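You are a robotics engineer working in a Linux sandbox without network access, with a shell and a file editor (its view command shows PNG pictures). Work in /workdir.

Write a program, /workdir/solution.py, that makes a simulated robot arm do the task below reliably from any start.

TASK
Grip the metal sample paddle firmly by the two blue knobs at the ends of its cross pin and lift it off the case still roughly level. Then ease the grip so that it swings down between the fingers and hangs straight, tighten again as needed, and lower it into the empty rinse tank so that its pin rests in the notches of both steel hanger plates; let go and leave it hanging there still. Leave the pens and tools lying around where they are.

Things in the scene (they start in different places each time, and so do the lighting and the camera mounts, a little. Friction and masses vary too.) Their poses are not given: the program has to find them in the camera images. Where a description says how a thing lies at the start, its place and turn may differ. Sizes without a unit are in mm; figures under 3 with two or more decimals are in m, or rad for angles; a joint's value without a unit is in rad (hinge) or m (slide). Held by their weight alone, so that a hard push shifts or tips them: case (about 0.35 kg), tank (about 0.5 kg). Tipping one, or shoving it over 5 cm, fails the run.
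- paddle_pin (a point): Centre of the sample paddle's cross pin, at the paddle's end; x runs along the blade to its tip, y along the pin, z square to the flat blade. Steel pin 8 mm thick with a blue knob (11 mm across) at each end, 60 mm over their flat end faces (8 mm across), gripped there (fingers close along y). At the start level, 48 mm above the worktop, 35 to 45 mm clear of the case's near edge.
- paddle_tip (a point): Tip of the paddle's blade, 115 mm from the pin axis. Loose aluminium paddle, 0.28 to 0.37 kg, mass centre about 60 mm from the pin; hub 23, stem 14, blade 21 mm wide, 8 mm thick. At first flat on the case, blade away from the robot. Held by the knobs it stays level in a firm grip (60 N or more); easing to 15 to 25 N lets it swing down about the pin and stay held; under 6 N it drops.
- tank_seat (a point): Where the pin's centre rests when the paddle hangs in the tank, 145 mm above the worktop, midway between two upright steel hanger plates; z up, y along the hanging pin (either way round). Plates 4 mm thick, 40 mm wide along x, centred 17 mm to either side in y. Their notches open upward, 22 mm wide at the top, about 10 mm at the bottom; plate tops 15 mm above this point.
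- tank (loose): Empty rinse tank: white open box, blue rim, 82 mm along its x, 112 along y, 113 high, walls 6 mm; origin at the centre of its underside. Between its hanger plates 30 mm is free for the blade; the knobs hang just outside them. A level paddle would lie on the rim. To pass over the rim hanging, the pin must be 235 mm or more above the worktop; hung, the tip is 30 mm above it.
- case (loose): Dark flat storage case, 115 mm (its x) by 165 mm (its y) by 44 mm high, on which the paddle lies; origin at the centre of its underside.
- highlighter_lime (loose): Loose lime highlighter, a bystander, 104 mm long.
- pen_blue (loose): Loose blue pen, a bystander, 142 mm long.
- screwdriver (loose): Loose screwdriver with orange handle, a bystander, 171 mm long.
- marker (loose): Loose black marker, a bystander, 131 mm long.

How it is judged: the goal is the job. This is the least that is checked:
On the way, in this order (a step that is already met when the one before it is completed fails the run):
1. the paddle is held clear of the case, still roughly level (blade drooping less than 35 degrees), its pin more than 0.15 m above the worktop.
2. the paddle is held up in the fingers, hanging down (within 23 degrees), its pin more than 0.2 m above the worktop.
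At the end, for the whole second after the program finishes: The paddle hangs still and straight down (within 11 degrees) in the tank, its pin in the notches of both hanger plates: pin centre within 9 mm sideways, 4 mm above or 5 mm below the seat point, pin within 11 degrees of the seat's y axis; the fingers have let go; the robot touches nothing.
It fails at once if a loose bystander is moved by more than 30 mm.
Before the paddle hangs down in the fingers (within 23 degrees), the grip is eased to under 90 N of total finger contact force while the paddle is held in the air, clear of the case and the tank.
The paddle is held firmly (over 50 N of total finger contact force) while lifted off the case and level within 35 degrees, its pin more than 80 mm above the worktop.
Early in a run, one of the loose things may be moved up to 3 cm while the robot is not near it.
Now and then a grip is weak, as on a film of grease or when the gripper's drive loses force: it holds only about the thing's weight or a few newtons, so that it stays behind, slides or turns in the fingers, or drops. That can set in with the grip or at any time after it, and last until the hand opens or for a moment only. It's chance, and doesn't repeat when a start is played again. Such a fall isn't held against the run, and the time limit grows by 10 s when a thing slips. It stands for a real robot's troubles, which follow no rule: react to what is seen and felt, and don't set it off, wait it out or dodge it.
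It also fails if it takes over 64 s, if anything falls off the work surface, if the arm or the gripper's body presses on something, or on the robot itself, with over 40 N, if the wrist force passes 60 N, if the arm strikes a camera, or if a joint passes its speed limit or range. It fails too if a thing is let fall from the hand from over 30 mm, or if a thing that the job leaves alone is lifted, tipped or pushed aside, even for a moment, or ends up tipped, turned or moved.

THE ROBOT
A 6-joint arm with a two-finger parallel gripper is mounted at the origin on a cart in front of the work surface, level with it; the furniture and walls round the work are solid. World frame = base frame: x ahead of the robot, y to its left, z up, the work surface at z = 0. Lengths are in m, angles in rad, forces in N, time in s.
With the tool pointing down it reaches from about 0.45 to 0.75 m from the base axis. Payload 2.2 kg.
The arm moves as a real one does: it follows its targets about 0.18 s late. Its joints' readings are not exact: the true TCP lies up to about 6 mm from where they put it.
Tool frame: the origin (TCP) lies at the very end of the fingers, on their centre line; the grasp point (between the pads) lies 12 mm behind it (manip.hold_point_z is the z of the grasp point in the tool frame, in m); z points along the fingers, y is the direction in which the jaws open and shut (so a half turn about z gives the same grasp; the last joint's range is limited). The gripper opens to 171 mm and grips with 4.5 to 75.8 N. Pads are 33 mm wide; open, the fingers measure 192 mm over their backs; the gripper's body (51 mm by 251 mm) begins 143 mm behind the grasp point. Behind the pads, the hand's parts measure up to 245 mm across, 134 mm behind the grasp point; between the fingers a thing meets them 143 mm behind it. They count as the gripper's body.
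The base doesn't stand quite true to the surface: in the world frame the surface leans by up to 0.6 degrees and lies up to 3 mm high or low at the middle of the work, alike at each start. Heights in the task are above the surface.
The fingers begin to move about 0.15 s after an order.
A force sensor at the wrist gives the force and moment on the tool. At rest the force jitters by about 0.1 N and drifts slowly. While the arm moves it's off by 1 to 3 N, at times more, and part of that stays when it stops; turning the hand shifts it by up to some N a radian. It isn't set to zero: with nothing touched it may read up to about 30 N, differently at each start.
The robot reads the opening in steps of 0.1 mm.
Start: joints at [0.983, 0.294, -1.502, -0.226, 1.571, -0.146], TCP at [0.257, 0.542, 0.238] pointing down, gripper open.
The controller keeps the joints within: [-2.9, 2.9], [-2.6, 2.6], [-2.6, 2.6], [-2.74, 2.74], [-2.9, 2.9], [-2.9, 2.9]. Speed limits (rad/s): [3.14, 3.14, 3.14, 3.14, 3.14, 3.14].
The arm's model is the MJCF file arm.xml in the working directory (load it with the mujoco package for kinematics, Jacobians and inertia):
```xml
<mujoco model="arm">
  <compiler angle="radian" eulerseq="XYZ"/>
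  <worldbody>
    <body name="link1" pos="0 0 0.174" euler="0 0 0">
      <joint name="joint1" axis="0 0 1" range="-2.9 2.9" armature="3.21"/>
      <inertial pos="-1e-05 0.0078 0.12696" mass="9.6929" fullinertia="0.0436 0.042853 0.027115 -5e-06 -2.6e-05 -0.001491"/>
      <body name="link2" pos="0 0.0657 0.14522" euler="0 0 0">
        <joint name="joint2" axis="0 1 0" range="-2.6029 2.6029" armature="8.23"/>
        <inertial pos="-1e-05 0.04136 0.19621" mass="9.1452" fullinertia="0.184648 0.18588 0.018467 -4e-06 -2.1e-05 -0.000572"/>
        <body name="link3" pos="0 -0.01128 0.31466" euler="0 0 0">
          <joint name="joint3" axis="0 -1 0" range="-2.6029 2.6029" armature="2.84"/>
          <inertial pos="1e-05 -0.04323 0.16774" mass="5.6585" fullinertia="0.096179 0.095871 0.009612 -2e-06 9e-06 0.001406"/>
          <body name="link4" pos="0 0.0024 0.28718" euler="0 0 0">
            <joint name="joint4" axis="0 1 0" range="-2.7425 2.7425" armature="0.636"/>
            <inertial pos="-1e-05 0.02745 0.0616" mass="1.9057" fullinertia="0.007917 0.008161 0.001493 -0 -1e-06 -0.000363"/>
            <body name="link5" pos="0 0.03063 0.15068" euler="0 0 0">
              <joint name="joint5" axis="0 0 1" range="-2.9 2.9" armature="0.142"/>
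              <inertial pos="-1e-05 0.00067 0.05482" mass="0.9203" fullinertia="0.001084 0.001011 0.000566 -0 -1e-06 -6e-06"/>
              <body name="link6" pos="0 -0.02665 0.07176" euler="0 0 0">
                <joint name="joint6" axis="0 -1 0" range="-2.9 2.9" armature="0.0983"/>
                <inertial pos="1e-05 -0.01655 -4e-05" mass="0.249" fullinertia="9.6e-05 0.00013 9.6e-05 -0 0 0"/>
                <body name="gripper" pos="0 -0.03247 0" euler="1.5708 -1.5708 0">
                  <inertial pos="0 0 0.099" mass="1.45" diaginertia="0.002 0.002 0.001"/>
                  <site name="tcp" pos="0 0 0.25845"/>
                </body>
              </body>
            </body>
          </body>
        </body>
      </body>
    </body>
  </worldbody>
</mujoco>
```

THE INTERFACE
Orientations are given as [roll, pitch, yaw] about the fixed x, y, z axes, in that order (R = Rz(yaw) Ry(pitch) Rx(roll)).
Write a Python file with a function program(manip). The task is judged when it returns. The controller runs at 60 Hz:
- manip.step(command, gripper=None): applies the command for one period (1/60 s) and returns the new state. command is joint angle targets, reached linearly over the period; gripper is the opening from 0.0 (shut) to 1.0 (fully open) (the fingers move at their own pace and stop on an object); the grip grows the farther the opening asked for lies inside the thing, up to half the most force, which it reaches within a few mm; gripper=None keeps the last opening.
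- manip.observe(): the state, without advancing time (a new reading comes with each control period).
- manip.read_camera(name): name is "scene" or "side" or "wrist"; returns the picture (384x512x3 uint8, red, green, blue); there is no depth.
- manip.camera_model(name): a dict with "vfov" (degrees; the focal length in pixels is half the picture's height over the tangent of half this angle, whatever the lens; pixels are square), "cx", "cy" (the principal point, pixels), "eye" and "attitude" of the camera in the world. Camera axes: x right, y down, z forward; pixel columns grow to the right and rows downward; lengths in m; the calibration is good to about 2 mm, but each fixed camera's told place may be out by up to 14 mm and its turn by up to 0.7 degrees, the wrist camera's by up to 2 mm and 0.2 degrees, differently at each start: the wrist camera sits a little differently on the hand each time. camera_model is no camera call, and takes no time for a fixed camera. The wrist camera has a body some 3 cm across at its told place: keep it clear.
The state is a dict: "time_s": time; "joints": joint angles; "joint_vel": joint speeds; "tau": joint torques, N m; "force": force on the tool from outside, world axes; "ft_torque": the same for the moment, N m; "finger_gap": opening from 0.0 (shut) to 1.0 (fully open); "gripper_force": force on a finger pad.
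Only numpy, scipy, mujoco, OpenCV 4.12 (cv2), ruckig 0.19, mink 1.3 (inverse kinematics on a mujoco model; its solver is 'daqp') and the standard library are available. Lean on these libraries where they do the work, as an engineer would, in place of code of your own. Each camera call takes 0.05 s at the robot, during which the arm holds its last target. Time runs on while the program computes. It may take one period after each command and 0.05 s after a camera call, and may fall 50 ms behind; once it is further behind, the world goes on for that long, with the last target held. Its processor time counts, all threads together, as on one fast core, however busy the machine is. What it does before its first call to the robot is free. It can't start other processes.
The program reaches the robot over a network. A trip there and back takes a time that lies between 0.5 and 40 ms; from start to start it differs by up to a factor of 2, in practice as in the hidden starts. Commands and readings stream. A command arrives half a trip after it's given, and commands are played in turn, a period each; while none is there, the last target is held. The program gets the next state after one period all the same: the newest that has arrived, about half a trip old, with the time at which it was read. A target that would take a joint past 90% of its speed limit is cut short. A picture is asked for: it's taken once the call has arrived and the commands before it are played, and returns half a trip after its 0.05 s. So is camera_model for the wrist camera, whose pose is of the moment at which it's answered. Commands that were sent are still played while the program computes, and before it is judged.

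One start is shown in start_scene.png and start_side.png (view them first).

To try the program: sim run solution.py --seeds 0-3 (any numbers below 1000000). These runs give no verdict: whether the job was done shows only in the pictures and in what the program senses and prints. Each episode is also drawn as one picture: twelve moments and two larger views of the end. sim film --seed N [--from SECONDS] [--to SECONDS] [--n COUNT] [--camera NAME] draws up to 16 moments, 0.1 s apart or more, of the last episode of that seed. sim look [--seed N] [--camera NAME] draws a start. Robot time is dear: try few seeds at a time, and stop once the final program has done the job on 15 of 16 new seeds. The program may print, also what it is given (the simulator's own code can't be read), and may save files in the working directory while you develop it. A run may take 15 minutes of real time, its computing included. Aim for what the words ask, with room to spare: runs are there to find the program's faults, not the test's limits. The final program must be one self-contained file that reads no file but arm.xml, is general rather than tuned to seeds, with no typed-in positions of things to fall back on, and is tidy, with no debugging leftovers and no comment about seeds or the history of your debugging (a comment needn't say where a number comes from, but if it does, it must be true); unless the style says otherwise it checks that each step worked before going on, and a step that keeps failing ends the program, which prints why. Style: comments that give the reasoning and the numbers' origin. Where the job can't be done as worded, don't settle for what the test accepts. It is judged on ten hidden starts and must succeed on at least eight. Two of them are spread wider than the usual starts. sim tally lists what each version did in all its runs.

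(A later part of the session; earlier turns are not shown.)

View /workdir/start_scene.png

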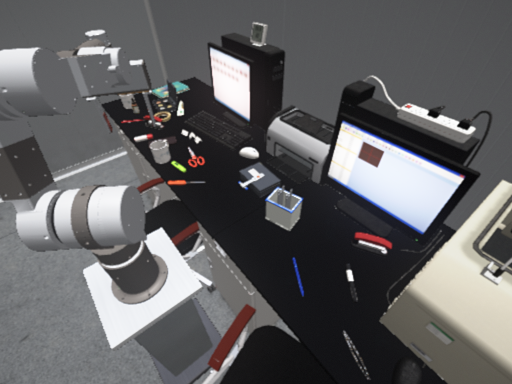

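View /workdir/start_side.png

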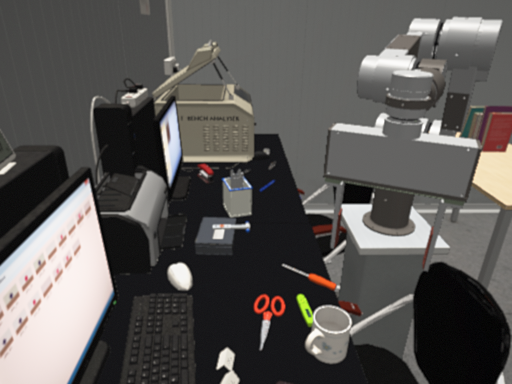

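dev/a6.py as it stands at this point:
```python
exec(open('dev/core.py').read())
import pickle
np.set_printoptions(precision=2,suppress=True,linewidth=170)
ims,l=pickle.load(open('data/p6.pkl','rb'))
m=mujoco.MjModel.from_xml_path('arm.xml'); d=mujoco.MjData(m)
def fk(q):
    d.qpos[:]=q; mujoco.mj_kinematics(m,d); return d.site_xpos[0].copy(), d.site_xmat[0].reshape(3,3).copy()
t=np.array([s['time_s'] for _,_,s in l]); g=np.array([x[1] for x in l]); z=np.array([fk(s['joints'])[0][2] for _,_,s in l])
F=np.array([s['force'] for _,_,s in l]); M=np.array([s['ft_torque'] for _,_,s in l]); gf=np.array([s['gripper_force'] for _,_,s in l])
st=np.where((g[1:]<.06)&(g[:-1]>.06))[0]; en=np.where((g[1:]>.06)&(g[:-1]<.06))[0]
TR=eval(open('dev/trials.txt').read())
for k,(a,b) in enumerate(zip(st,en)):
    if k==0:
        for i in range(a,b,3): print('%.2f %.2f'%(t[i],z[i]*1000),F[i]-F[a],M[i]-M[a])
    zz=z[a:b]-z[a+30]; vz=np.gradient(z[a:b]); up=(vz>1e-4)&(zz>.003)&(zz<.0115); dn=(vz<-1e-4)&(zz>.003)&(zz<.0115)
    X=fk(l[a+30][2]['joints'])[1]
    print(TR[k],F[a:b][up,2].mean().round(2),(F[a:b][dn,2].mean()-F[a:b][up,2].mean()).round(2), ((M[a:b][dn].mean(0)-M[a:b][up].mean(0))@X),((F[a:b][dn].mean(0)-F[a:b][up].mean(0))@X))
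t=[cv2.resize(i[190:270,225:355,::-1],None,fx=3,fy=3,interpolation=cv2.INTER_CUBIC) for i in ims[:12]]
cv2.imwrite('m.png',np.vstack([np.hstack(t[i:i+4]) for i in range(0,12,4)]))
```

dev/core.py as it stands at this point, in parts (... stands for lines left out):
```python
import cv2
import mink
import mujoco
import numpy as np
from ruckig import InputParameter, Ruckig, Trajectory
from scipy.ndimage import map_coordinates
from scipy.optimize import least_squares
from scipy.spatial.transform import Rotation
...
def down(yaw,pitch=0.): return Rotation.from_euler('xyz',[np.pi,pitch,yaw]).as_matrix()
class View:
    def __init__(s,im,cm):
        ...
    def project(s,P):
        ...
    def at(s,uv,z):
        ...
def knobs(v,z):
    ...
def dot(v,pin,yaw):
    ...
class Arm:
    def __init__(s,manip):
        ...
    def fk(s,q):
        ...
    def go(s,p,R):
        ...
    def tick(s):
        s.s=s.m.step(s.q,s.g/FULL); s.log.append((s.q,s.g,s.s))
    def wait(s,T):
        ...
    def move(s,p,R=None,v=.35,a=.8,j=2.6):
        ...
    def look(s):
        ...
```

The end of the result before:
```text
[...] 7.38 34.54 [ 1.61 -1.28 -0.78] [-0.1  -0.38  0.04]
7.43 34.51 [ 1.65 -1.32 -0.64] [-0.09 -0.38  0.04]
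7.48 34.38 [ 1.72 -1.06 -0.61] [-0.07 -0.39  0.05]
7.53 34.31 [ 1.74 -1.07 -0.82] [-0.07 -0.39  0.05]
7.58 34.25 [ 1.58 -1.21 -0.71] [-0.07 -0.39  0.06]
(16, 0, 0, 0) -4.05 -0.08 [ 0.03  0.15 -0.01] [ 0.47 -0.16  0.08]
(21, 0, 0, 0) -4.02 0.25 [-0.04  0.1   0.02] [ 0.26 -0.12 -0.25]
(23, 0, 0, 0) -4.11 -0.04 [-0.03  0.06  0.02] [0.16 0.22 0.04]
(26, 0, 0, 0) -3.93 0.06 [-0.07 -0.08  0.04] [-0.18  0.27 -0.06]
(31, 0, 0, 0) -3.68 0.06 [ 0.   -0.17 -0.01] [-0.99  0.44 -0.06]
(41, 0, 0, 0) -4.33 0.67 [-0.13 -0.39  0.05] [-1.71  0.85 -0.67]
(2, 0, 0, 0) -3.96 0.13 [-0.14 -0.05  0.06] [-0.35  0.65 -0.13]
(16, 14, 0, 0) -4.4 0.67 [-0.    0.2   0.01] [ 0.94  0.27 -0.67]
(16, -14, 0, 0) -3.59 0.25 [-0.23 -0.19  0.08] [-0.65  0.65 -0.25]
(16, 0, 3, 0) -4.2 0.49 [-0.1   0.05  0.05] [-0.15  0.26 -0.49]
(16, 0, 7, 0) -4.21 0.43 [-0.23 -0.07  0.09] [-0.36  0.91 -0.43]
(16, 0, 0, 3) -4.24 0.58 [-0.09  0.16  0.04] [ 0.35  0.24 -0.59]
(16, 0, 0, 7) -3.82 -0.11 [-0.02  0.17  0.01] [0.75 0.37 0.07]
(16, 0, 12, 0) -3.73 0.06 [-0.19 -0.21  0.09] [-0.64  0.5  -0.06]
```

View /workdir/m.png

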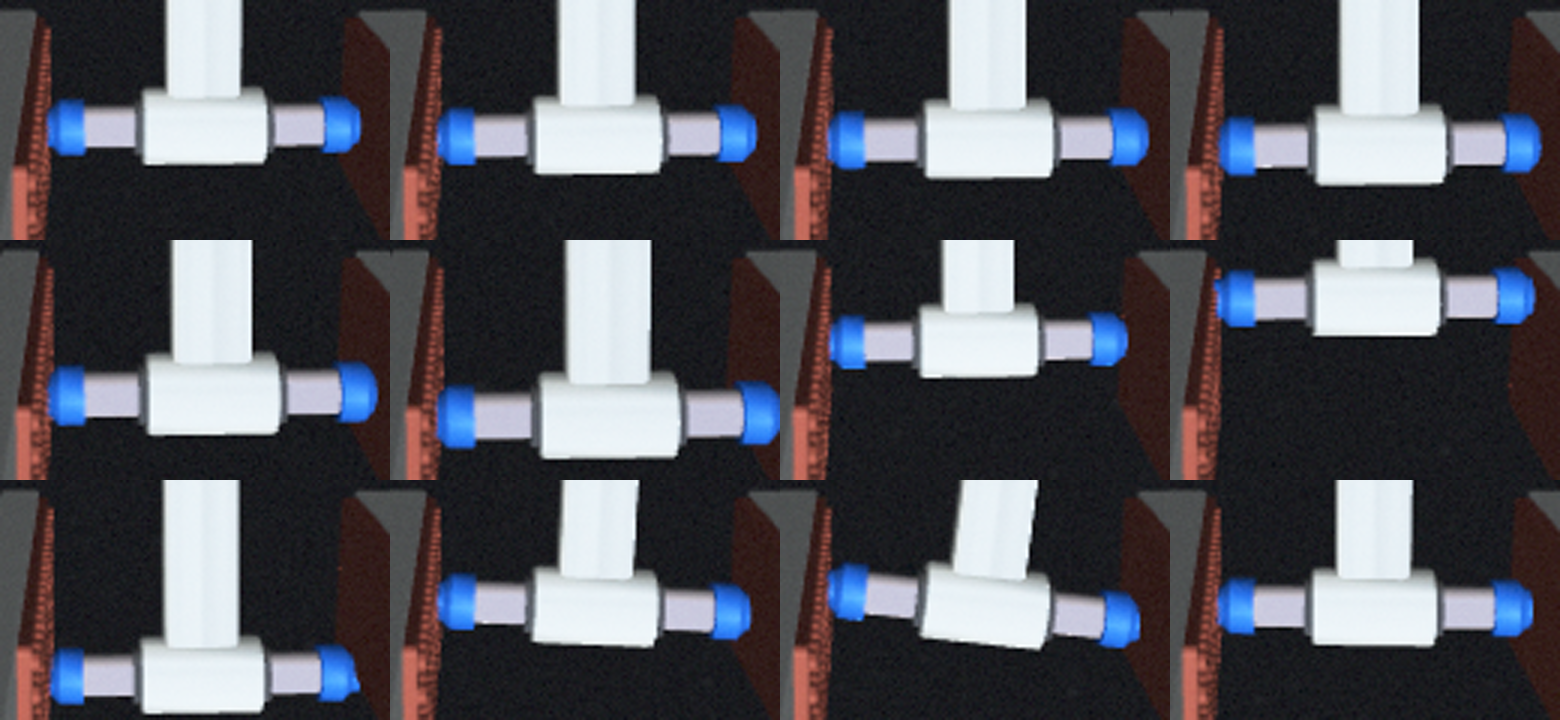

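```bash
cd /workdir; cat > dev/p7.py <<'E'
exec(open('dev/core.py').read())
import pickle,time
def program(manip):
    np.set_printoptions(precision=2,suppress=True,linewidth=150)
    a=Arm(manip); a.g=.08; ims=[]
    a.move([.52,-.05,.25],down(0),v=.6,a=1.5,j=6); a.wait(.3); pin,yaw,_=knobs(a.look(),.048)
    a.move(pin+UP*.02,down(yaw)); a.wait(.4); pin,yaw,_=knobs(a.look(),.048)
    p=pin-UP*.0115; a.move(p,down(yaw)); a.wait(1); marks=[]
    for grip in (0,1):
        if grip: a.g=.063; a.wait(.3); a.g=.054; a.wait(1)
        marks.append(len(a.log))
        a.wait(.5)
        for z in (.03,.005,.03) if not grip else (.03,.005,.03,.13):
            a.move(p+UP*z,v=.015 if z<.1 else .025,a=.05,j=.3); a.wait(.6)
        if not grip: a.move(p); a.wait(.5)
    def meas():
        v=a.look(); pp,y,L=knobs(v,a.fk(a.s['joints'])[0][2]+.0115); return dot(v,pp,y)[0],pp
    th,pin=meas(); print('lifted',th)
    # turn the hand about the pin, blade upward
    for k in range(1,5):
        R=down(yaw,-np.radians(5*k)); a.move(pin+R[:,2]*.0115,R,v=.03,a=.05,j=.3); a.wait(.4); v=a.look(); pp,y,L=knobs(v,pin[2]); print(k*5,dot(v,pp,y))
    pickle.dump((marks,a.log),open('data/p7.pkl','wb'))
E
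sim run dev/p7.py --seeds 5; cat > dev/a7.py <<'E'
exec(open('dev/core.py').read())
import pickle
np.set_printoptions(precision=2,suppress=True,linewidth=170)
marks,l=pickle.load(open('data/p7.pkl','rb'))
m=mujoco.MjModel.from_xml_path('arm.xml'); d=mujoco.MjData(m)
def fk(q):
    d.qpos[:]=q; mujoco.mj_kinematics(m,d); return d.site_xpos[0].copy(), d.site_xmat[0].reshape(3,3).copy()
P=np.array([fk(s['joints'])[0] for _,_,s in l]); R=fk(l[marks[0]][0])[1]@np.diag([1,-1,-1])
F=np.array([s['force'] for _,_,s in l])@R; M=np.array([s['ft_torque'] for _,_,s in l])@R
a,b=marks; F0=F[a:a+25].mean(0); M0=M[a:a+25].mean(0)
for i in range(0,len(l)-b-12,12):
    s=slice(b+i,b+i+12); f=F[s].mean(0)-F0; mm=M[s].mean(0)-M0
    e=slice(a+i,a+i+12)
    print('%.1f'%(i/60),(P[s].mean(0)-P[b])@R*1000,f,mm,'tau %.3f'%(mm[1]+.247*f[0]),'| free' ,*((F[e].mean(0)-F0,M[e].mean(0)-M0) if i<480 else ()))
E
python dev/a7.py
```

```text
seed 5: ran (41.68 s)
  peaks (forces smoothed over 0.04 s; joint_speed as a share of its limit): {'wrist_N': 3.78, 'joint_speed': 0.42}
  printed:
    lifted 43.90000000000091
    5 (np.float64(50.600000000001), np.float64(0.15401397110468282))
    10 (np.float64(46.30000000000095), np.float64(0.07092606064269749))
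    15 (np.float64(42.00000000000088), np.float64(0.11874500807135199))
    20 (np.float64(50.100000000000996), np.float64(0.32247898972061945))
seed 5 drawn, picture: /workdir/pics/film_13_5.png
1 run
0.0 [ 0.01 -0.02  0.01] [-0.4   1.79  0.07] [0.54 0.08 0.1 ] tau -0.023 | free [-0.   -0.04  0.03] [-0. -0.  0.]
0.2 [ 0.03 -0.03  0.02] [-0.36  1.82 -0.03] [0.55 0.07 0.11] tau -0.017 | free [ 0.01  0.02 -0.04] [ 0.  0. -0.]
0.4 [ 0.02 -0.03  0.01] [-0.39  1.82 -0.07] [0.55 0.07 0.11] tau -0.025 | free [0.02 0.01 0.  ] [ 0. -0. -0.]
0.6 [ 0.02 -0.02  0.02] [-0.32  1.82  0.01] [0.55 0.07 0.11] tau -0.007 | free [-0.02  0.02  0.04] [ 0.  0. -0.]
0.8 [-0.23 -0.45  0.15] [ 0.33  1.24 -1.02] [ 0.38 -0.17  0.11] tau -0.085 | free [0.12 0.01 0.  ] [-0.   -0.01 -0.  ]
1.0 [-0.7  -0.94  2.09] [ 0.59  0.47 -1.87] [ 0.14 -0.17  0.05] tau -0.027 | free [-0.18 -0.07 -0.39] [-0.  0.  0.]
1.2 [-0.56 -0.86  5.2 ] [-0.08 -0.02 -2.4 ] [-0.01  0.1   0.  ] tau 0.080 | free [-0.23  0.07 -0.25] [-0.01  0.    0.01]
1.4 [-0.23 -0.75  8.42] [-0.3  -0.43 -2.39] [-0.13  0.15 -0.05] tau 0.073 | free [-0.27 -0.17 -0.05] [-0.01  0.01  0.01]
1.6 [ 0.08 -0.61 11.64] [ 0.   -0.44 -2.83] [-0.17  0.03 -0.06] tau 0.034 | free [-0.03 -0.06 -0.11] [-0.  0.  0.]
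1.8 [ 0.08 -0.33 14.66] [ 0.39 -0.19 -3.  ] [-0.06 -0.   -0.02] tau 0.093 | free [-0.15 -0.09 -0.3 ] [-0.01  0.01  0.  ]
2.0 [-0.01 -0.27 17.6 ] [ 0.45  0.02 -3.13] [-0.01  0.02 -0.01] tau 0.134 | free [-0.11 -0.01 -0.23] [-0.01  0.01  0.01]
2.2 [-0.06 -0.25 20.57] [ 0.26  0.2  -3.43] [-0.    0.07 -0.  ] tau 0.133 | free [ 0.04  0.33 -0.16] [0.   0.01 0.  ]
2.4 [ 0.03 -0.26 23.63] [ 0.23  0.21 -3.3 ] [-0.    0.08 -0.  ] tau 0.133 | free [-0.1   0.19 -0.22] [-0.    0.01  0.01]
2.6 [ 0.07 -0.25 26.63] [ 0.26 -0.3  -3.32] [-0.01  0.08  0.  ] tau 0.149 | free [-0.03  0.2  -0.4 ] [ 0.  0. -0.]
2.8 [ 0.16 -0.3  29.07] [ 0.15 -0.13 -3.26] [0.   0.08 0.01] tau 0.120 | free [-0.02  0.37 -0.13] [ 0.  0. -0.]
3.0 [ 0.11 -0.33 29.87] [ 0.18 -0.04 -3.26] [-0.    0.09  0.01] tau 0.131 | free [-0.11  0.02 -0.05] [-0.    0.01  0.  ]
3.2 [ 0.06 -0.35 29.93] [ 0.26 -0.09 -3.33] [0.01 0.09 0.01] tau 0.152 | free [-0.21  0.01 -0.07] [-0.    0.01  0.  ]
3.4 [ 0.08 -0.34 29.98] [ 0.12 -0.07 -3.28] [0.01 0.11 0.01] tau 0.138 | free [-0.11  0.09  0.01] [0.   0.01 0.  ]
3.6 [ 0.09 -0.35 30.  ] [ 0.09 -0.14 -3.22] [0.01 0.12 0.01] tau 0.142 | free [-0.12  0.04  0.08] [0.   0.01 0.  ]
3.8 [ 0.19 -0.34 30.01] [-0.06  0.01 -3.  ] [0.01 0.19 0.01] tau 0.178 | free [-0.1   0.11  0.14] [0.01 0.01 0.  ]
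4.0 [ 0.88 -0.3  28.89] [-0.12  0.27 -2.46] [ 0.    0.26 -0.  ] tau 0.230 | free [-0.14  0.11  0.27] [0.01 0.   0.  ]
4.2 [ 0.37 -0.32 25.56] [-1.08 -0.05 -2.16] [0.01 0.34 0.  ] tau 0.074 | free [-0.16  0.03  0.11] [ 0.01  0.   -0.  ]
4.4 [ 0.29 -0.34 22.49] [-1.04  0.13 -1.71] [0.   0.37 0.  ] tau 0.113 | free [-0.11  0.02 -0.03] [ 0.01  0.   -0.  ]
4.6 [ 0.24 -0.34 19.46] [-1.17 -0.05 -1.51] [ 0.    0.39 -0.  ] tau 0.098 | free [-0.34  0.12  0.18] [ 0.01  0.01 -0.  ]
4.8 [ 0.24 -0.33 16.46] [-1.44  0.3  -1.43] [ 0.01  0.4  -0.  ] tau 0.048 | free [-0.21  0.12  0.03] [0.01 0.01 0.  ]
5.0 [ 0.24 -0.34 13.46] [-1.62  0.08 -1.05] [ 0.    0.41 -0.  ] tau 0.015 | free [-0.17  0.11  0.09] [0.01 0.01 0.  ]
5.2 [ 0.23 -0.34 10.45] [-1.67 -0.2  -1.08] [-0.    0.43  0.  ] tau 0.015 | free [-0.07  0.17  0.29] [0.01 0.01 0.  ]
5.4 [ 0.18 -0.34  7.53] [-1.83  0.13 -0.99] [ 0.    0.44 -0.  ] tau -0.010 | free [-0.02  0.23 -0.05] [ 0.  0. -0.]
5.6 [ 0.11 -0.35  5.59] [-1.92  0.01 -1.14] [-0.    0.44  0.  ] tau -0.037 | free [-0.22  0.14 -0.02] [0.01 0.01 0.  ]
5.8 [ 0.18 -0.33  5.18] [-2.01 -0.07 -1.03] [-0.01  0.46 -0.  ] tau -0.033 | free [-0.13  0.08  0.19] [0.01 0.01 0.  ]
6.0 [ 0.22 -0.34  5.15] [-1.86 -0.12 -0.91] [-0.01  0.43  0.  ] tau -0.027 | free [-0.16  0.04  0.08] [0.01 0.01 0.  ]
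6.2 [ 0.24 -0.34  5.14] [-1.66 -0.13 -0.89] [-0.01  0.41  0.  ] tau -0.004 | free [-0.17  0.17  0.08] [0.01 0.01 0.  ]
6.4 [ 0.23 -0.35  5.12] [-1.78 -0.14 -0.84] [-0.01  0.4   0.  ] tau -0.037 | free [-0.15  0.07  0.13] [0.01 0.01 0.  ]
6.6 [ 0.22 -0.35  5.48] [-0.37 -0.06 -1.11] [0.03 0.02 0.02] tau -0.075 | free [-0.05  0.06 -0.  ] [0.01 0.   0.  ]
6.8 [ 0.09 -0.39  7.7 ] [ 1.15 -0.08 -1.62] [ 0.05 -0.39  0.02] tau -0.102 | free [-0.14 -0.09 -0.14] [-0.    0.01  0.  ]
7.0 [-0.03 -0.43 10.6 ] [ 0.86  0.18 -2.2 ] [ 0.02 -0.28  0.01] tau -0.071 | free [-0.08  0.11 -0.08] [0.   0.01 0.  ]
7.2 [-0.1  -0.44 13.53] [ 0.83  0.05 -2.6 ] [ 0.   -0.21  0.01] tau -0.006 | free [-0.25 -0.04 -0.28] [-0.  0.  0.]
7.4 [-0.09 -0.43 16.53] [ 0.87  0.   -2.63] [-0.01 -0.16 -0.  ] tau 0.054 | free [-0.22  0.05 -0.52] [-0.01 -0.01  0.  ]
7.6 [-0.1  -0.4  19.53] [ 0.68  0.03 -2.72] [-0.01 -0.11 -0.  ] tau 0.063 | free [-0.11 -0.05 -0.04] [-0.01 -0.    0.  ]
7.8 [-0.1  -0.38 22.53] [ 0.79 -0.16 -2.84] [-0.01 -0.05 -0.  ] tau 0.142 | free [-0.22 -0.05 -0.12] [-0.01  0.    0.  ]
8.0 [-0.08 -0.37 25.54] [ 0.33  0.15 -3.07] [-0.01  0.01  0.  ] tau 0.096 | free
8.2 [-0.   -0.36 28.3 ] [ 0.26  0.15 -3.11] [-0.    0.06  0.  ] tau 0.127 | free
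8.4 [ 0.03 -0.35 29.69] [ 0.22 -0.04 -3.03] [-0.    0.08  0.  ] tau 0.139 | free
8.6 [-0.   -0.34 29.88] [ 0.08 -0.09 -3.23] [-0.01  0.09  0.  ] tau 0.109 | free
8.8 [ 0.03 -0.34 29.94] [-0.07 -0.09 -3.19] [-0.02  0.12  0.  ] tau 0.102 | free
9.0 [ 0.05 -0.33 29.98] [-0.05 -0.04 -3.24] [-0.02  0.14 -0.  ] tau 0.132 | free
9.2 [ 0.07 -0.33 30.12] [ 0.05 -0.06 -3.33] [-0.02  0.12 -0.  ] tau 0.131 | free
9.4 [ 0.03 -0.31 31.21] [ 0.05 -0.13 -3.34] [-0.   0.1  0. ] tau 0.111 | free
9.6 [ 0.06 -0.31 34.2 ] [ 0.37  0.11 -3.51] [-0.    0.09 -0.  ] tau 0.181 | free
9.8 [ 0.14 -0.3  38.77] [ 0.13  0.09 -3.15] [-0.01  0.09  0.01] tau 0.127 | free
10.0 [ 0.1  -0.3  43.67] [ 0.11  0.28 -3.55] [-0.01  0.1   0.01] tau 0.131 | free
10.2 [ 0.05 -0.3  48.59] [ 0.16 -0.1  -3.22] [-0.01  0.11  0.01] tau 0.149 | free
10.4 [ 0.04 -0.3  53.57] [ 0.01 -0.09 -3.6 ] [-0.01  0.11  0.01] tau 0.117 | free
10.6 [ 0.03 -0.29 58.57] [-0.08  0.09 -3.16] [-0.01  0.12  0.01] tau 0.100 | free
10.8 [ 0.02 -0.3  63.55] [-0.19  0.23 -3.57] [-0.01  0.12  0.01] tau 0.077 | free
11.0 [ 0.02 -0.29 68.55] [ 0.17  0.11 -3.64] [-0.01  0.14  0.  ] tau 0.181 | free
11.2 [ 0.02 -0.3  73.55] [-0.43 -0.14 -3.78] [-0.    0.15  0.01] tau 0.042 | free
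11.4 [-0.01 -0.3  78.51] [-0.52 -0.33 -3.74] [-0.01  0.17  0.01] tau 0.037 | free
11.6 [ 0.06 -0.29 83.58] [-0.04 -0.17 -4.1 ] [-0.01  0.15  0.01] tau 0.144 | free
11.8 [ 0.05 -0.29 88.57] [-0.24 -0.02 -3.9 ] [-0.    0.16  0.  ] tau 0.096 | free
12.0 [ 0.07 -0.29 93.58] [-0.41 -0.22 -3.74] [-0.01  0.16  0.01] tau 0.058 | free
12.2 [ 0.07 -0.29 98.58] [-0.13  0.02 -3.82] [-0.01  0.16  0.01] tau 0.125 | free
12.4 [  0.07  -0.3  103.58] [-0.53 -0.3  -3.83] [-0.01  0.16  0.01] tau 0.031 | free
12.6 [  0.08  -0.29 108.59] [-0.03 -0.02 -3.48] [-0.    0.15  0.  ] tau 0.146 | free
12.8 [  0.08  -0.3  113.58] [-0.13  0.19 -3.57] [-0.    0.15  0.  ] tau 0.121 | free
13.0 [  0.09  -0.3  118.59] [-0.33  0.02 -3.54] [ 0.    0.15 -0.  ] tau 0.070 | free
13.2 [  0.12  -0.31 123.51] [-0.09  0.32 -3.33] [-0.    0.16  0.  ] tau 0.135 | free
13.4 [  0.16  -0.31 127.42] [ 0.03  0.09 -3.43] [-0.01  0.15  0.  ] tau 0.161 | free
13.6 [  0.13  -0.31 129.42] [-0.07 -0.03 -3.66] [-0.    0.15  0.  ] tau 0.130 | free
13.8 [  0.05  -0.31 129.86] [-0.17  0.01 -3.68] [-0.    0.15  0.  ] tau 0.113 | free
14.0 [  0.07  -0.32 129.96] [-0.03  0.05 -3.74] [-0.    0.15  0.  ] tau 0.148 | free
14.2 [  0.11  -0.31 130.02] [-0.16 -0.04 -3.73] [-0.01  0.15  0.01] tau 0.114 | free
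14.4 [  0.13  -0.32 130.06] [-0.09 -0.01 -3.84] [-0.01  0.15  0.  ] tau 0.133 | free
14.6 [  0.51  -0.35 130.47] [-0.09 -0.21 -3.73] [-0.01  0.15  0.01] tau 0.129 | free
14.8 [  0.43  -0.58 130.21] [ 0.03  0.17 -3.79] [-0.01  0.19  0.  ] tau 0.201 | free
15.0 [  0.66  -0.95 130.17] [-0.05  0.02 -3.44] [-0.01  0.22 -0.  ] tau 0.208 | free
15.2 [  0.84  -1.15 130.12] [-0.06 -0.04 -3.81] [-0.01  0.28 -0.01] tau 0.267 | free
15.4 [  1.06  -1.32 130.09] [-0.03 -0.   -3.81] [-0.01  0.33 -0.03] tau 0.323 | free
15.6 [  1.26  -1.5  130.09] [-0.01 -0.07 -3.69] [-0.01  0.37 -0.03] tau 0.371 | free
15.8 [  1.42  -1.62 130.11] [ 0.02  0.11 -3.56] [-0.01  0.37 -0.04] tau 0.377 | free
16.0 [  1.5   -1.65 130.13] [-0.07 -0.08 -3.65] [-0.02  0.37 -0.04] tau 0.355 | free
16.2 [  1.43  -1.67 130.04] [-0.17 -0.08 -3.8 ] [-0.02  0.4  -0.04] tau 0.361 | free
16.4 [  1.53  -1.67 130.14] [-0.1   0.1  -3.42] [-0.01  0.37 -0.04] tau 0.342 | free
16.6 [  1.51  -1.68 130.1 ] [-0.    0.15 -3.45] [-0.    0.37 -0.04] tau 0.372 | free
16.8 [  1.6   -1.67 130.15] [-0.2   0.02 -3.62] [-0.02  0.39 -0.04] tau 0.342 | free
17.0 [  1.74  -1.66 130.17] [-0.2   0.08 -3.59] [-0.01  0.43 -0.05] tau 0.384 | free
17.2 [  1.9   -1.65 130.16] [-0.06 -0.06 -3.57] [-0.02  0.49 -0.05] tau 0.471 | free
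17.4 [  2.11  -1.65 130.18] [-0.45  0.08 -3.76] [-0.02  0.55 -0.06] tau 0.436 | free
17.6 [  2.27  -1.66 130.18] [-0.28 -0.01 -3.75] [-0.03  0.59 -0.07] tau 0.520 | free
17.8 [  2.4   -1.66 130.2 ] [-0.33  0.05 -3.51] [-0.02  0.62 -0.07] tau 0.536 | free
18.0 [  2.47  -1.67 130.24] [-0.37 -0.09 -3.6 ] [-0.02  0.63 -0.07] tau 0.540 | free
18.2 [  2.51  -1.68 130.26] [-0.28  0.04 -3.59] [-0.02  0.63 -0.07] tau 0.565 | free
18.4 [  2.47  -1.68 130.23] [-0.23  0.06 -3.63] [-0.02  0.63 -0.08] tau 0.573 | free
18.6 [  2.51  -1.66 130.27] [-0.12 -0.01 -3.54] [-0.02  0.63 -0.08] tau 0.600 | free
18.8 [  2.59  -1.66 130.3 ] [-0.18 -0.08 -3.51] [-0.02  0.64 -0.08] tau 0.594 | free
19.0 [  2.71  -1.66 130.36] [-0.19 -0.25 -3.66] [-0.03  0.67 -0.08] tau 0.622 | free
19.2 [  3.04  -1.64 130.8 ] [-0.34 -0.18 -3.54] [-0.04  0.72 -0.09] tau 0.640 | free
19.4 [  3.18  -1.64 130.69] [-0.35 -0.18 -3.56] [-0.03  0.78 -0.1 ] tau 0.695 | free
19.6 [  3.26  -1.66 130.44] [-0.39 -0.23 -3.45] [-0.04  0.84 -0.11] tau 0.741 | free
19.8 [  3.38  -1.66 130.41] [-0.15 -0.23 -3.5 ] [-0.04  0.85 -0.12] tau 0.817 | free
20.0 [  3.45  -1.67 130.44] [-0.22 -0.19 -3.55] [-0.04  0.87 -0.12] tau 0.812 | free
20.2 [  3.51  -1.66 130.52] [-0.15 -0.17 -3.61] [-0.04  0.87 -0.12] tau 0.830 | free
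20.4 [  3.45  -1.67 130.46] [-0.13 -0.16 -3.62] [-0.03  0.87 -0.12] tau 0.840 | free
20.6 [  3.47  -1.67 130.48] [-0.14 -0.17 -3.63] [-0.03  0.87 -0.12] tau 0.836 | free
20.8 [  3.56  -1.66 130.56] [-0.13 -0.28 -3.61] [-0.04  0.88 -0.12] tau 0.850 | free
21.0 [  3.66  -1.65 130.57] [-0.31 -0.35 -3.62] [-0.04  0.91 -0.13] tau 0.833 | free
21.2 [  3.84  -1.64 130.6 ] [-0.24 -0.2  -3.49] [-0.03  0.96 -0.13] tau 0.897 | free
21.4 [  4.02  -1.65 130.58] [-0.32 -0.18 -3.4 ] [-0.03  1.01 -0.14] tau 0.937 | free
21.6 [  4.23  -1.66 130.62] [-0.34 -0.15 -3.31] [-0.03  1.04 -0.15] tau 0.955 | free
21.8 [  4.52  -1.56 130.65] [-0.56  0.06 -3.57] [-0.03  1.12 -0.15] tau 0.978 | free
22.0 [  5.37  -1.31 131.32] [-0.55 -0.03 -3.49] [-0.02  1.08 -0.15] tau 0.942 | free
22.2 [  5.48  -1.26 131.35] [-0.44 -0.16 -3.49] [-0.03  1.09 -0.15] tau 0.981 | free
```

```bash
cd /workdir; cat > dev/p8.py <<'E'
exec(open('dev/core.py').read())
import pickle,time
TR=eval(open('dev/trials.txt').read())
def program(manip):
    np.set_printoptions(precision=2,suppress=True,linewidth=150)
    a=Arm(manip); a.g=.08; ims=[]
    a.move([.52,-.05,.25],down(0),v=.6,a=1.5,j=6); a.wait(.2); pin,yaw,_=knobs(a.look(),.048)
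    a.move(pin+UP*.0,down(yaw)); a.wait(.3)
    def F(n): 
        Z=Rotation.from_euler('z',yaw).as_matrix()
        return np.mean([np.r_[s['force']@Z,s['ft_torque']@Z] for _,_,s in a.log[-n:]],0)
    for depth,dx,dyaw,roll in TR:
        r=knobs(a.look(),.048)
        if r: pin,yaw,L=r
        R=down(yaw+np.radians(dyaw))@Rotation.from_rotvec([np.radians(roll),0,0]).as_matrix()
        p=pin+R@np.array([-dx-.8,-.8,depth])/1000
        a.move(p,R,a=1.5,j=10); a.wait(.25); a.g=.054; a.wait(.2); f=F(10); a.wait(.3); gap=a.s['finger_gap']*171
        a.move(p+UP*.045,v=.045,a=.4,j=3); f1=F(30)-f; a.wait(.1); v=a.look(); ims.append(v.im.astype('u1'))
        k=knobs(v,.093); d=k and dot(v,k[0],k[1])
        print('depth %g dx %g yaw %g roll %g: gap %.2f %.2f tauM %.3f tauF %.3f'%(depth,dx,dyaw,roll,gap,a.s['finger_gap']*171,f1[4]+(.258-depth/1000)*f1[0],.109*(-f1[2]-3.6*.478)+.037*f1[0]),d and round(d[0],1),k and round(np.degrees(k[1]-yaw),1),f1)
        a.move(p+UP*.001,v=.15,a=.8,j=6); a.g=.08; a.wait(.35)
        if a.s['time_s']>59: break
    pickle.dump((ims,a.log),open('data/p8.pkl','wb'))
E
echo "[(14,0,0,0),(21,0,0,0),(23,0,0,0),(25,0,0,0),(33,0,0,0),(43,0,0,0),(14,0,4,0),(14,0,9,0),(14,0,0,5),(14,0,0,10),(14,0,16,0),(14,-13,0,0),(14,15,0,0),(2,0,0,0),(33,0,8,0),(14,0,0,0)]" > dev/trials.txt
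sim run dev/p8.py --seeds 5
```

```text
seed 5: ran (61.13 s)
  peaks (forces smoothed over 0.04 s; joint_speed as a share of its limit): {'wrist_N': 3.39, 'joint_speed': 0.42}
  printed:
    depth 14 dx 0 yaw 0 roll 0: gap 58.82 58.82 tauM 0.142 tauF 0.179 23.4 0.3 [ 0.29 -0.2  -3.26 -0.01  0.07  0.  ]
    depth 21 dx 0 yaw 0 roll 0: gap 58.59 58.71 tauM 0.147 tauF 0.167 23.4 0.4 [ 0.64 -0.05 -3.04 -0.02 -0.   -0.  ]
    depth 23 dx 0 yaw 0 roll 0: gap 58.36 58.24 tauM 0.093 tauF 0.235 23.4 0.2 [ 0.26  0.06 -3.79 -0.01  0.03 -0.  ]
    depth 25 dx 0 yaw 0 roll 0: gap 57.89 57.89 tauM 0.203 tauF 0.214 23.3 0.3 [ 0.47  0.04 -3.52 -0.01  0.09 -0.  ]
    depth 33 dx 0 yaw 0 roll 0: gap 57.89 57.89 tauM 0.153 tauF 0.196 23.3 0.3 [ 0.28 -0.17 -3.43  0.    0.09 -0.  ]
    depth 43 dx 0 yaw 0 roll 0: gap 57.89 57.89 tauM 0.074 tauF 0.224 23.4 0.3 [-0.01 -0.22 -3.78 -0.01  0.08 -0.  ]
    depth 14 dx 0 yaw 4 roll 0: gap 58.71 58.71 tauM 0.191 tauF 0.178 23.5 -0.4 [ 0.46 -0.02 -3.19  0.01  0.08  0.01]
    depth 14 dx 0 yaw 9 roll 0: gap 58.24 58.01 tauM 0.154 tauF 0.194 23.7 -1.6 [ 0.53  0.06 -3.32  0.04  0.02  0.01]
    depth 14 dx 0 yaw 0 roll 5: gap 58.71 58.59 tauM 0.095 tauF 0.189 23.4 0.1 [ 0.11  0.18 -3.42 -0.09  0.07  0.  ]
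    depth 14 dx 0 yaw 0 roll 10: gap 58.12 57.89 tauM 0.097 tauF 0.145 23.4 0.3 [ 0.26 -0.15 -2.96 -0.14  0.03 -0.01]
    depth 14 dx 0 yaw 16 roll 0: gap 56.84 56.26 tauM 0.074 tauF 0.129 23.9 -3.0 [ 0.33  0.33 -2.8   0.07 -0.01  0.03]
    depth 14 dx -13 yaw 0 roll 0: gap 58.47 58.36 tauM 0.068 tauF 0.198 23.1 -0.2 [ 0.44 -0.01 -3.39 -0.   -0.04 -0.  ]
    depth 14 dx 15 yaw 0 roll 0: gap 58.71 58.71 tauM 0.125 tauF 0.163 23.5 0.3 [ 0.21  0.07 -3.14  0.    0.07  0.  ]
    depth 2 dx 0 yaw 0 roll 0: gap 58.47 58.36 tauM 0.193 tauF 0.160 23.3 0.3 [ 0.8   0.08 -2.92 -0.   -0.01  0.  ]
    depth 33 dx 0 yaw 8 roll 0: gap 57.31 57.07 tauM 0.066 tauF 0.192 23.7 -1.3 [ 0.   -0.09 -3.48  0.02  0.07  0.01]
seed 5 drawn, picture: /workdir/pics/film_14_5.png
1 run
```

```bash
cd /workdir; cat > dev/p9.py <<'E'
exec(open('dev/core.py').read())
import pickle,time
TR=eval(open('dev/trials.txt').read())
def program(manip):
    np.set_printoptions(precision=2,suppress=True,linewidth=150)
    a=Arm(manip); a.g=.08; ims=[]
    a.move([.52,-.05,.25],down(0),v=.6,a=1.5,j=6); a.wait(.2); pin,yaw,_=knobs(a.look(),.048)
    a.move(pin+UP*.0,down(yaw)); a.wait(.3)
    for depth,dx,pitch in TR:
        r=knobs(a.look(),.048)
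        if r: pin,yaw,L=r
        R=down(yaw,np.radians(pitch)); X=down(yaw)[:,0]
        p=pin+R@np.array([-dx-.8,-.8,depth])/1000
        a.move(p,R,a=1.5,j=10); a.wait(.15); a.g=.054; a.wait(.5); gap=a.s['finger_gap']*171
        def meas():
            v=a.look(); k=knobs(v,.148); return dot(v,k[0],k[1])[0]
        a.move(p+UP*.05-X*.011,v=.12,a=.5,j=4); a.move(p+UP*.1-X*.035,v=.035,a=.2,j=1); a.wait(.4); th=meas(); o=[]
        for Fc in np.arange(36,20,-1.):
            a.g=gap/1000+.00104-Fc/17600; a.wait(.02); m=meas(); o.append((a.s['gripper_force'],m))
            if m>th+3: break
        a.g=.054
        print('depth %g dx %g pitch %g: gap %.2f'%(depth,dx,pitch,gap),'th',th,' '.join('%.1f:%.1f'%x for x in o[-5:]))
        a.move(p+UP*.06-X*.025,v=.15,a=.8,j=6); a.move(p+UP*.001,v=.15,a=.8,j=6); a.g=.08; a.wait(.35)
        if a.s['time_s']>56: break
E
echo "[(14,0,0),(22.5,0,0),(25,0,0),(33,0,0),(44,0,0),(52,0,-40),(14,0,-30)]" > dev/trials.txt
sim run dev/p9.py --seeds 5
```

```text
seed 5: stopped at 10.53 s: the force at the wrist passed 60 N (10.53 s)
  peaks (forces smoothed over 0.04 s; joint_speed as a share of its limit): {'wrist_N': 60.08, 'joint_speed': 0.42}
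  printed:
    depth 14 dx 0 pitch 0: gap 58.82 th 47.80000000000096 35.9:47.7 34.5:47.7 33.0:47.8 31.6:48.5 30.1:52.8
seed 5 drawn, picture: /workdir/pics/film_15_5.png
1 run
```

```bash
cd /workdir; python - <<'E'
s=open('dev/p9.py').read()
s=s.replace("-X*.011","+X*.011").replace("-X*.035","+X*.035").replace("a.move(p+UP*.06-X*.025,v=.15,a=.8,j=6);","T=np.radians(m); a.move(p+UP*.06+X*(.035-.118*(.85-np.cos(T))),v=.15,a=.8,j=6);")
s=s.replace("a.move(p+UP*.001,v=.15,a=.8,j=6); a.g=.08","a.move(a.p-UP*.059-X*.017,v=.15,a=.8,j=6); a.g=.08")
open('dev/p9.py','w').write(s)
s=open('dev/core.py').read()
s=s.replace("s.log.append((s.q,s.g,s.s))","s.log.append((s.q,s.g,s.s)); assert np.linalg.norm(s.s['force']-s.log[0][2]['force'])<20")
open('dev/core.py','w').write(s)
E
sim run dev/p9.py --seeds 5
```

```text
seed 5: stopped at 9.68 s: the program stopped with an error, or used up its computing time (9.68 s)
  peaks (forces smoothed over 0.04 s; joint_speed as a share of its limit): {'wrist_N': 20.91, 'joint_speed': 0.42}
  printed:
    Traceback (most recent call last):
      File "/workdir/dev/p9.py", line 23, in program
        T=np.radians(m); a.move(p+UP*.06+X*(.035-.118*(.85-np.cos(T))),v=.15,a=.8,j=6); a.move(a.p-UP*.059-X*.017,v=.15,a=.8,j=6); a.g=.08; a.wait(.35)
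                         ~~~~~~^^^^^^^^^^^^^^^^^^^^^^^^^^^^^^^^^^^^^^^^^^^^^^^^^^^^^^^
      File "<string>", line 66, in move
      File "<string>", line 55, in go
      File "<string>", line 57, in tick
    AssertionError
    depth 14 dx 0 pitch 0: gap 58.82 th 46.00000000000094 37.3:45.9 35.9:45.9 34.5:46.0 33.0:46.2 31.6:49.4
seed 5 drawn, picture: /workdir/pics/film_16_5.png
1 run
```

```bash
cd /workdir; python - <<'E'
s=open('dev/p9.py').read()
i=s.index("        T=np.radians(m)"); j=s.index("        if a.s['time_s']>56")
s=s[:i]+"""        T=np.radians(max(m,meas())+2); p1=a.p; z0=.116*np.sin(T); x0=.035
        for u in np.linspace(0,1,90):
            z=.1-.099*u*u*(3-2*u); t=np.arcsin(min(z,z0)/.116)
            a.go(p+UP*z+X*(x0-.116*(np.cos(t)-np.cos(T))-.012*np.sin(np.pi*u)),R)
        a.g=.08; a.wait(.35)
"""+s[j:]
s=s.replace("a.g=.054\n","a.g=.054; a.wait(.3)\n")
open('dev/p9.py','w').write(s)
E
echo "[(22.5,0,0),(25,0,0),(33,0,0),(44,0,0),(52,0,-40),(14,0,-30)]" > dev/trials.txt
sim run dev/p9.py --seeds 5
```

```text
seed 5: stopped at 15.49 s: the program stopped with an error, or used up its computing time (15.49 s)
  peaks (forces smoothed over 0.04 s; joint_speed as a share of its limit): {'wrist_N': 3.67, 'joint_speed': 0.42}
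  printed:
    Traceback (most recent call last):
      File "/workdir/dev/p9.py", line 17, in program
        a.move(p+UP*.05+X*.011,v=.12,a=.5,j=4); a.move(p+UP*.1+X*.035,v=.035,a=.2,j=1); a.wait(.4); th=meas(); o=[]
                                                                                                       ~~~~^^
      File "/workdir/dev/p9.py", line 16, in meas
        v=a.look(); k=knobs(v,.148); return dot(v,k[0],k[1])[0]
                                                  ~^^^
    TypeError: 'NoneType' object is not subscriptable
    depth 22.5 dx 0 pitch 0: gap 58.47 th 52.50000000000102 37.9:52.6 37.9:52.6 37.9:52.6 37.9:57.3
seed 5 drawn, picture: /workdir/pics/film_17_5.png
1 run
```

```bash
cd /workdir; sim film --seed 5 --from 6 --to 15.4 --n 16 --camera wrist
```

```text
picture: /workdir/pics/part_0_5.png
```

View /workdir/pics/part_0_5.png

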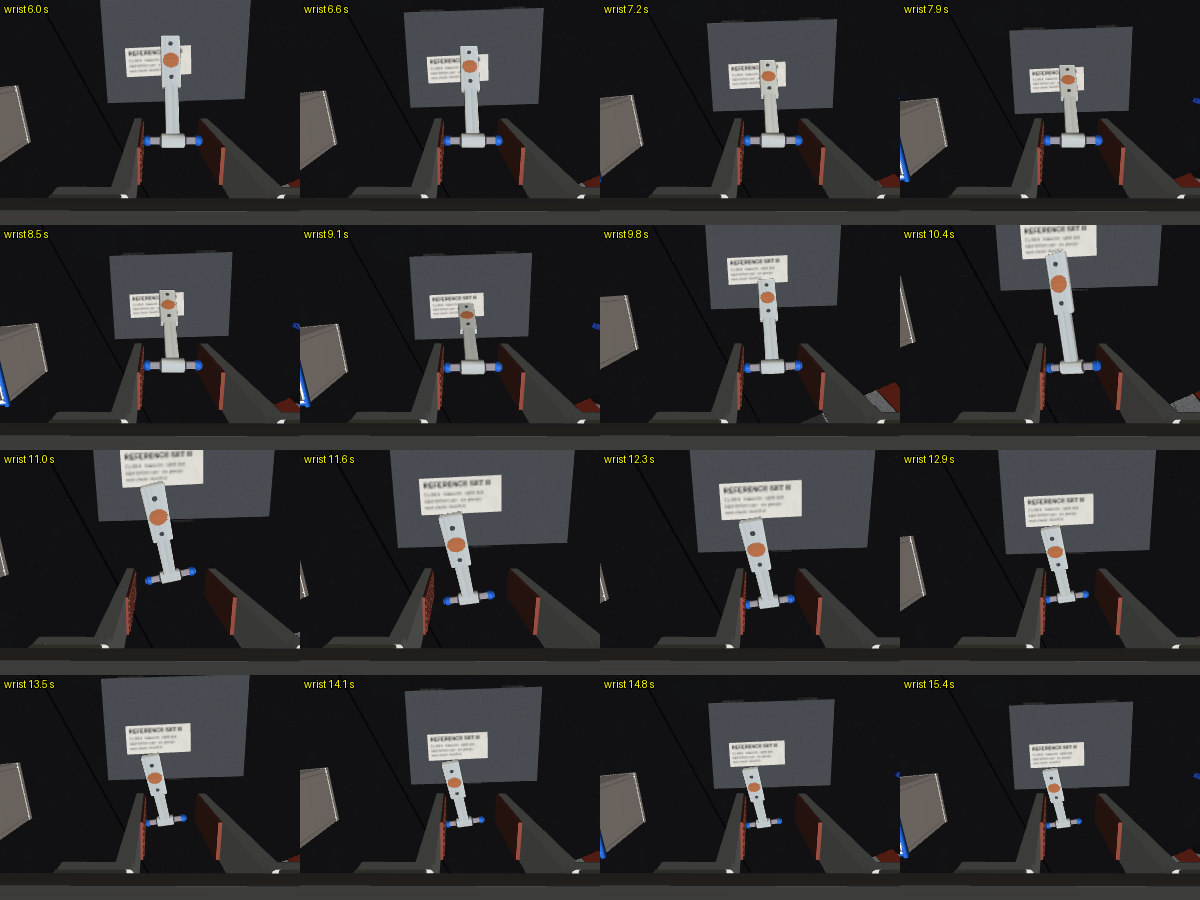

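```bash
cd /workdir; python - <<'E'
s=open('dev/p9.py').read()
i=s.index("        a.g=.054; a.wait(.3)"); 
s=s[:i]+"""        print('depth %g dx %g pitch %g: gap %.2f'%(depth,dx,pitch,gap),'th',th,' '.join('%.1f:%.1f'%x for x in o[-6:]))
"""
s=s.replace("a.wait(.02)","a.wait(.1)")
open('dev/p9.py','w').write(s)
E
for t in "(31,0,0)" "(43,0,0)" "(56,0,-48)"; do echo "[$t]" > dev/trials.txt; sim run dev/p9.py --seeds 5 | grep -v drawn; done
```

```text
seed 5: ran (11.04 s)
  peaks (forces smoothed over 0.04 s; joint_speed as a share of its limit): {'wrist_N': 3.69, 'joint_speed': 0.42}
  printed:
    depth 31 dx 0 pitch 0: gap 57.89 th 43.5000000000009 37.9:43.6 37.9:43.6 37.0:43.6 36.0:43.6 35.0:44.2 33.9:48.6
1 run
seed 5: ran (11.09 s)
  peaks (forces smoothed over 0.04 s; joint_speed as a share of its limit): {'wrist_N': 3.7, 'joint_speed': 0.42}
  printed:
    depth 43 dx 0 pitch 0: gap 57.89 th 43.4000000000009 37.9:43.5 37.8:43.4 36.9:43.4 35.9:43.4 34.8:44.4 33.8:49.2
1 run
seed 5: stopped at 5.67 s: the arm or the gripper's body pressed on something with over 40 N (5.67 s)
  peaks (forces smoothed over 0.04 s; joint_speed as a share of its limit): {'wrist_N': 16.94, 'joint_speed': 0.9}
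1 run
```

```bash
cd /workdir; cat > dev/model.py <<'E'
import numpy as np
def run(cs,rho0,th0,T):
    ck=.93*cs; k=1.0/(0.168/cs); th=np.radians(th0); w=0; a=th-np.cos(np.radians(rho0))*np.cos(th)/k; sl=False; dt=.001; o=[]
    for t in np.arange(0,T+1,dt):
        u=min(1,t/T); r=np.radians(rho0)*(1-u**3*(10-15*u+6*u*u)); tau=k*(th-a)
        if abs(tau)>cs: sl=True
        if sl and w*np.sign(tau)<=0: sl=False
        if sl: a=th-np.sign(tau)*ck/k; tau=k*(th-a)
        w+=dt*(122*(np.cos(r)*np.cos(th)-tau)-1.5*w); th+=dt*w; o.append((np.degrees(np.arccos(np.cos(r)*np.cos(th))),np.degrees(th)))
    o=np.array(o); return 'min face tilt %.0f, <35 for %.2f s, ends %.0f'%(o[:,0].min(),(o[:,0]<35).sum()*dt,o[-1,1])
for cs in (.74,.8,.9):
  for rho,th,T in [(48,0,.8),(48,0,1.),(48,0,1.4),(48,10,1.),(48,-8,1.),(37,28,.8)]: print(cs,rho,th,T,run(cs,rho,th,T))
E
python dev/model.py
cat > dev/kin.py <<'E'
exec(open('dev/p1.py').read())
np.set_printoptions(precision=2,suppress=True,linewidth=150)
Fl=np.diag([1,-1,-1.])
def H(yaw,th,rho,beta): return Ro.from_euler('ZYX',[yaw,np.radians(th),np.radians(rho)]).as_matrix()@Ro.from_euler('y',-np.radians(beta)).as_matrix()@Fl
for x,y,yaw in [(.43,-.22,-.09),(.466,.204,-.54),(.513,.175,-.63),(.455,-.08,-.46),(.42,0.05,.0),(.42,0.05,.6),(.42,-.2,.6),(.56,.2,.5)]:
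  for s in (1,-1):
    q=np.array([0,.2,-2,-.6,1.57,0]); out=[]
    for z,th,rho,b in [(.048,0,0,0),(.102,28,0,10),(.102,28,38,10),(.2,14,44,10),(.28,0,48,10)]:
        R=H(yaw,th,s*rho,b); q=ik(np.array([x,y,z])+R[:,2]*.03,R,q); fk(q); out.append((q.copy(),d.xpos[4].copy(),d.xpos[6].copy()))
    print((x,y,yaw),s,*out[2],'|',*out[4])
R=down=Rd(-.46); R=Ro.from_euler('xyz',[np.pi,np.radians(-48),-.46]).as_matrix(); q=ik(np.array([.455,-.08,.048])+R[:,2]*.056,R,np.array([0,.2,-2,-.6,1.57,0])); fk(q); print('crash pose',q,d.xpos[4])
E
python dev/kin.py
```

```text
0.74 48 0 0.8 min face tilt 28, <35 for 0.19 s, ends 64
0.74 48 0 1.0 min face tilt 31, <35 for 0.17 s, ends 65
0.74 48 0 1.4 min face tilt 34, <35 for 0.09 s, ends 61
0.74 48 10 1.0 min face tilt 34, <35 for 0.08 s, ends 61
0.74 48 -8 1.0 min face tilt 27, <35 for 0.20 s, ends 68
0.74 37 28 0.8 min face tilt 39, <35 for 0.00 s, ends 54
0.8 48 0 0.8 min face tilt 23, <35 for 0.26 s, ends 59
0.8 48 0 1.0 min face tilt 25, <35 for 0.26 s, ends 59
0.8 48 0 1.4 min face tilt 28, <35 for 0.26 s, ends 56
0.8 48 10 1.0 min face tilt 29, <35 for 0.22 s, ends 55
0.8 48 -8 1.0 min face tilt 21, <35 for 0.29 s, ends 62
0.8 37 28 0.8 min face tilt 35, <35 for 0.01 s, ends 48
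0.9 48 0 0.8 min face tilt 15, <35 for 0.40 s, ends 49
0.9 48 0 1.0 min face tilt 16, <35 for 0.43 s, ends 47
0.9 48 0 1.4 min face tilt 19, <35 for 0.49 s, ends 46
0.9 48 10 1.0 min face tilt 21, <35 for 0.41 s, ends 43
0.9 48 -8 1.0 min face tilt 12, <35 for 0.45 s, ends 49
0.9 37 28 0.8 min face tilt 30, <35 for 1.42 s, ends 30
(0.43, -0.22, -0.09) 1 [-0.84  0.6  -1.42  0.19  1.87 -0.63] [ 0.33 -0.29  0.45] [ 0.47 -0.38  0.3 ] | [-1.02  0.28 -1.37  0.56  2.18 -1.06] [ 0.24 -0.29  0.6 ] [ 0.37 -0.41  0.45]
(0.43, -0.22, -0.09) -1 [-0.27  0.46 -2.17 -0.94  0.88 -0.37] [ 0.29 -0.02  0.35] [ 0.5  -0.07  0.3 ] | [-0.24  0.13 -2.49 -1.44  0.8  -0.39] [0.19 0.01 0.38] [ 0.4  -0.03  0.45]
(0.466, 0.204, -0.54) 1 [-0.15  0.5  -2.48 -1.45  2.27  0.63] [0.2  0.03 0.31] [0.43 0.04 0.3 ] | [-0.12  0.23 -2.73 -1.99  2.21  0.7 ] [0.13 0.04 0.34] [0.33 0.06 0.45]
(0.466, 0.204, -0.54) -1 [ 0.36  0.82 -1.01  0.41  1.36  0.75] [0.46 0.23 0.46] [0.59 0.31 0.3 ] | [ 0.53  0.76 -0.59  0.93  1.04  1.19] [0.4  0.3  0.61] [0.53 0.39 0.45]
(0.513, 0.175, -0.63) 1 [-0.2   0.57 -2.36 -1.44  2.26  0.69] [0.24 0.01 0.3 ] [0.46 0.01 0.3 ] | [-0.15  0.32 -2.61 -2.    2.18  0.76] [0.17 0.03 0.34] [0.36 0.05 0.45]
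(0.513, 0.175, -0.63) -1 [ 0.28  0.96 -0.75  0.53  1.36  0.75] [0.51 0.2  0.46] [0.65 0.27 0.3 ] | [0.44 1.08 0.04 1.23 1.04 1.19] [0.45 0.27 0.61] [0.59 0.35 0.45]
(0.455, -0.08, -0.46) 1 [-0.72  0.3  -2.05 -0.34  2.13 -0.16] [ 0.26 -0.15  0.42] [ 0.43 -0.25  0.3 ] | [-0.88 -0.3  -2.24 -0.16  2.4  -0.44] [ 0.15 -0.1   0.52] [ 0.33 -0.23  0.45]
(0.455, -0.08, -0.46) -1 [-0.07  0.5  -1.67 -0.1   1.07  0.3 ] [0.39 0.03 0.43] [0.57 0.04 0.3 ] | [ 0.09  0.1  -1.79  0.02  0.77  0.61] [0.3  0.08 0.54] [0.5  0.11 0.45]
(0.42, 0.05, 0.0) 1 [-0.43  0.26 -2.03 -0.19  2.05 -0.34] [ 0.29 -0.07  0.43] [ 0.48 -0.11  0.3 ] | [-0.63 -0.29 -2.08  0.2   2.34 -0.72] [ 0.19 -0.07  0.56] [ 0.37 -0.14  0.45]
(0.42, 0.05, 0.0) -1 [ 0.27  0.36 -1.95 -0.3   1.01  0.17] [0.3  0.14 0.42] [0.48 0.21 0.3 ] | [ 0.42 -0.12 -2.1  -0.21  0.74  0.43] [0.18 0.14 0.52] [0.37 0.24 0.45]
(0.42, 0.05, 0.6) 1 [-0.26  0.46 -1.63  0.14  1.81 -0.71] [ 0.39 -0.04  0.46] [ 0.55 -0.05  0.3 ] | [-0.47  0.18 -1.45  0.65  2.1  -1.19] [ 0.33 -0.1   0.61] [ 0.49 -0.13  0.45]
(0.42, 0.05, 0.6) -1 [ 0.35  0.38 -2.45 -1.19  0.88 -0.45] [0.17 0.12 0.34] [0.38 0.21 0.3 ] | [ 0.37  0.01 -2.73 -1.64  0.83 -0.49] [0.09 0.09 0.37] [0.27 0.18 0.45]
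(0.42, -0.2, 0.6) 1 [-0.63  0.69 -1.22  0.35  1.57 -1.01] [ 0.41 -0.23  0.47] [ 0.55 -0.3   0.3 ] | [-0.82  0.7  -0.62  1.06  1.86 -1.46] [ 0.37 -0.31  0.63] [ 0.49 -0.38  0.45]
(0.42, -0.2, 0.6) -1 [-0.3   0.95 -2.54 -2.34  1.   -1.25] [0.17 0.01 0.23] [ 0.38 -0.04  0.3 ] | [-0.54  0.58 -2.81 -2.66  1.42 -1.29] [ 0.12 -0.    0.3 ] [ 0.27 -0.07  0.45]
(0.56, 0.2, 0.5) 1 [-0.02  0.84 -1.05  0.25  2.01 -0.42] [0.51 0.05 0.44] [0.68 0.09 0.3 ] | [-0.16  0.41 -1.31  0.29  2.33 -0.75] [ 0.41 -0.01  0.56] [0.61 0.01 0.45]
(0.56, 0.2, 0.5) -1 [ 0.49  0.71 -1.52 -0.4   0.92 -0.15] [0.35 0.25 0.38] [0.53 0.37 0.3 ] | [ 0.56  0.35 -1.94 -0.92  0.74 -0.11] [0.25 0.22 0.43] [0.43 0.35 0.45]
crash pose [-0.29  1.73 -2.16 -3.14  1.45  0.11] [0.13 0.02 0.06]
```

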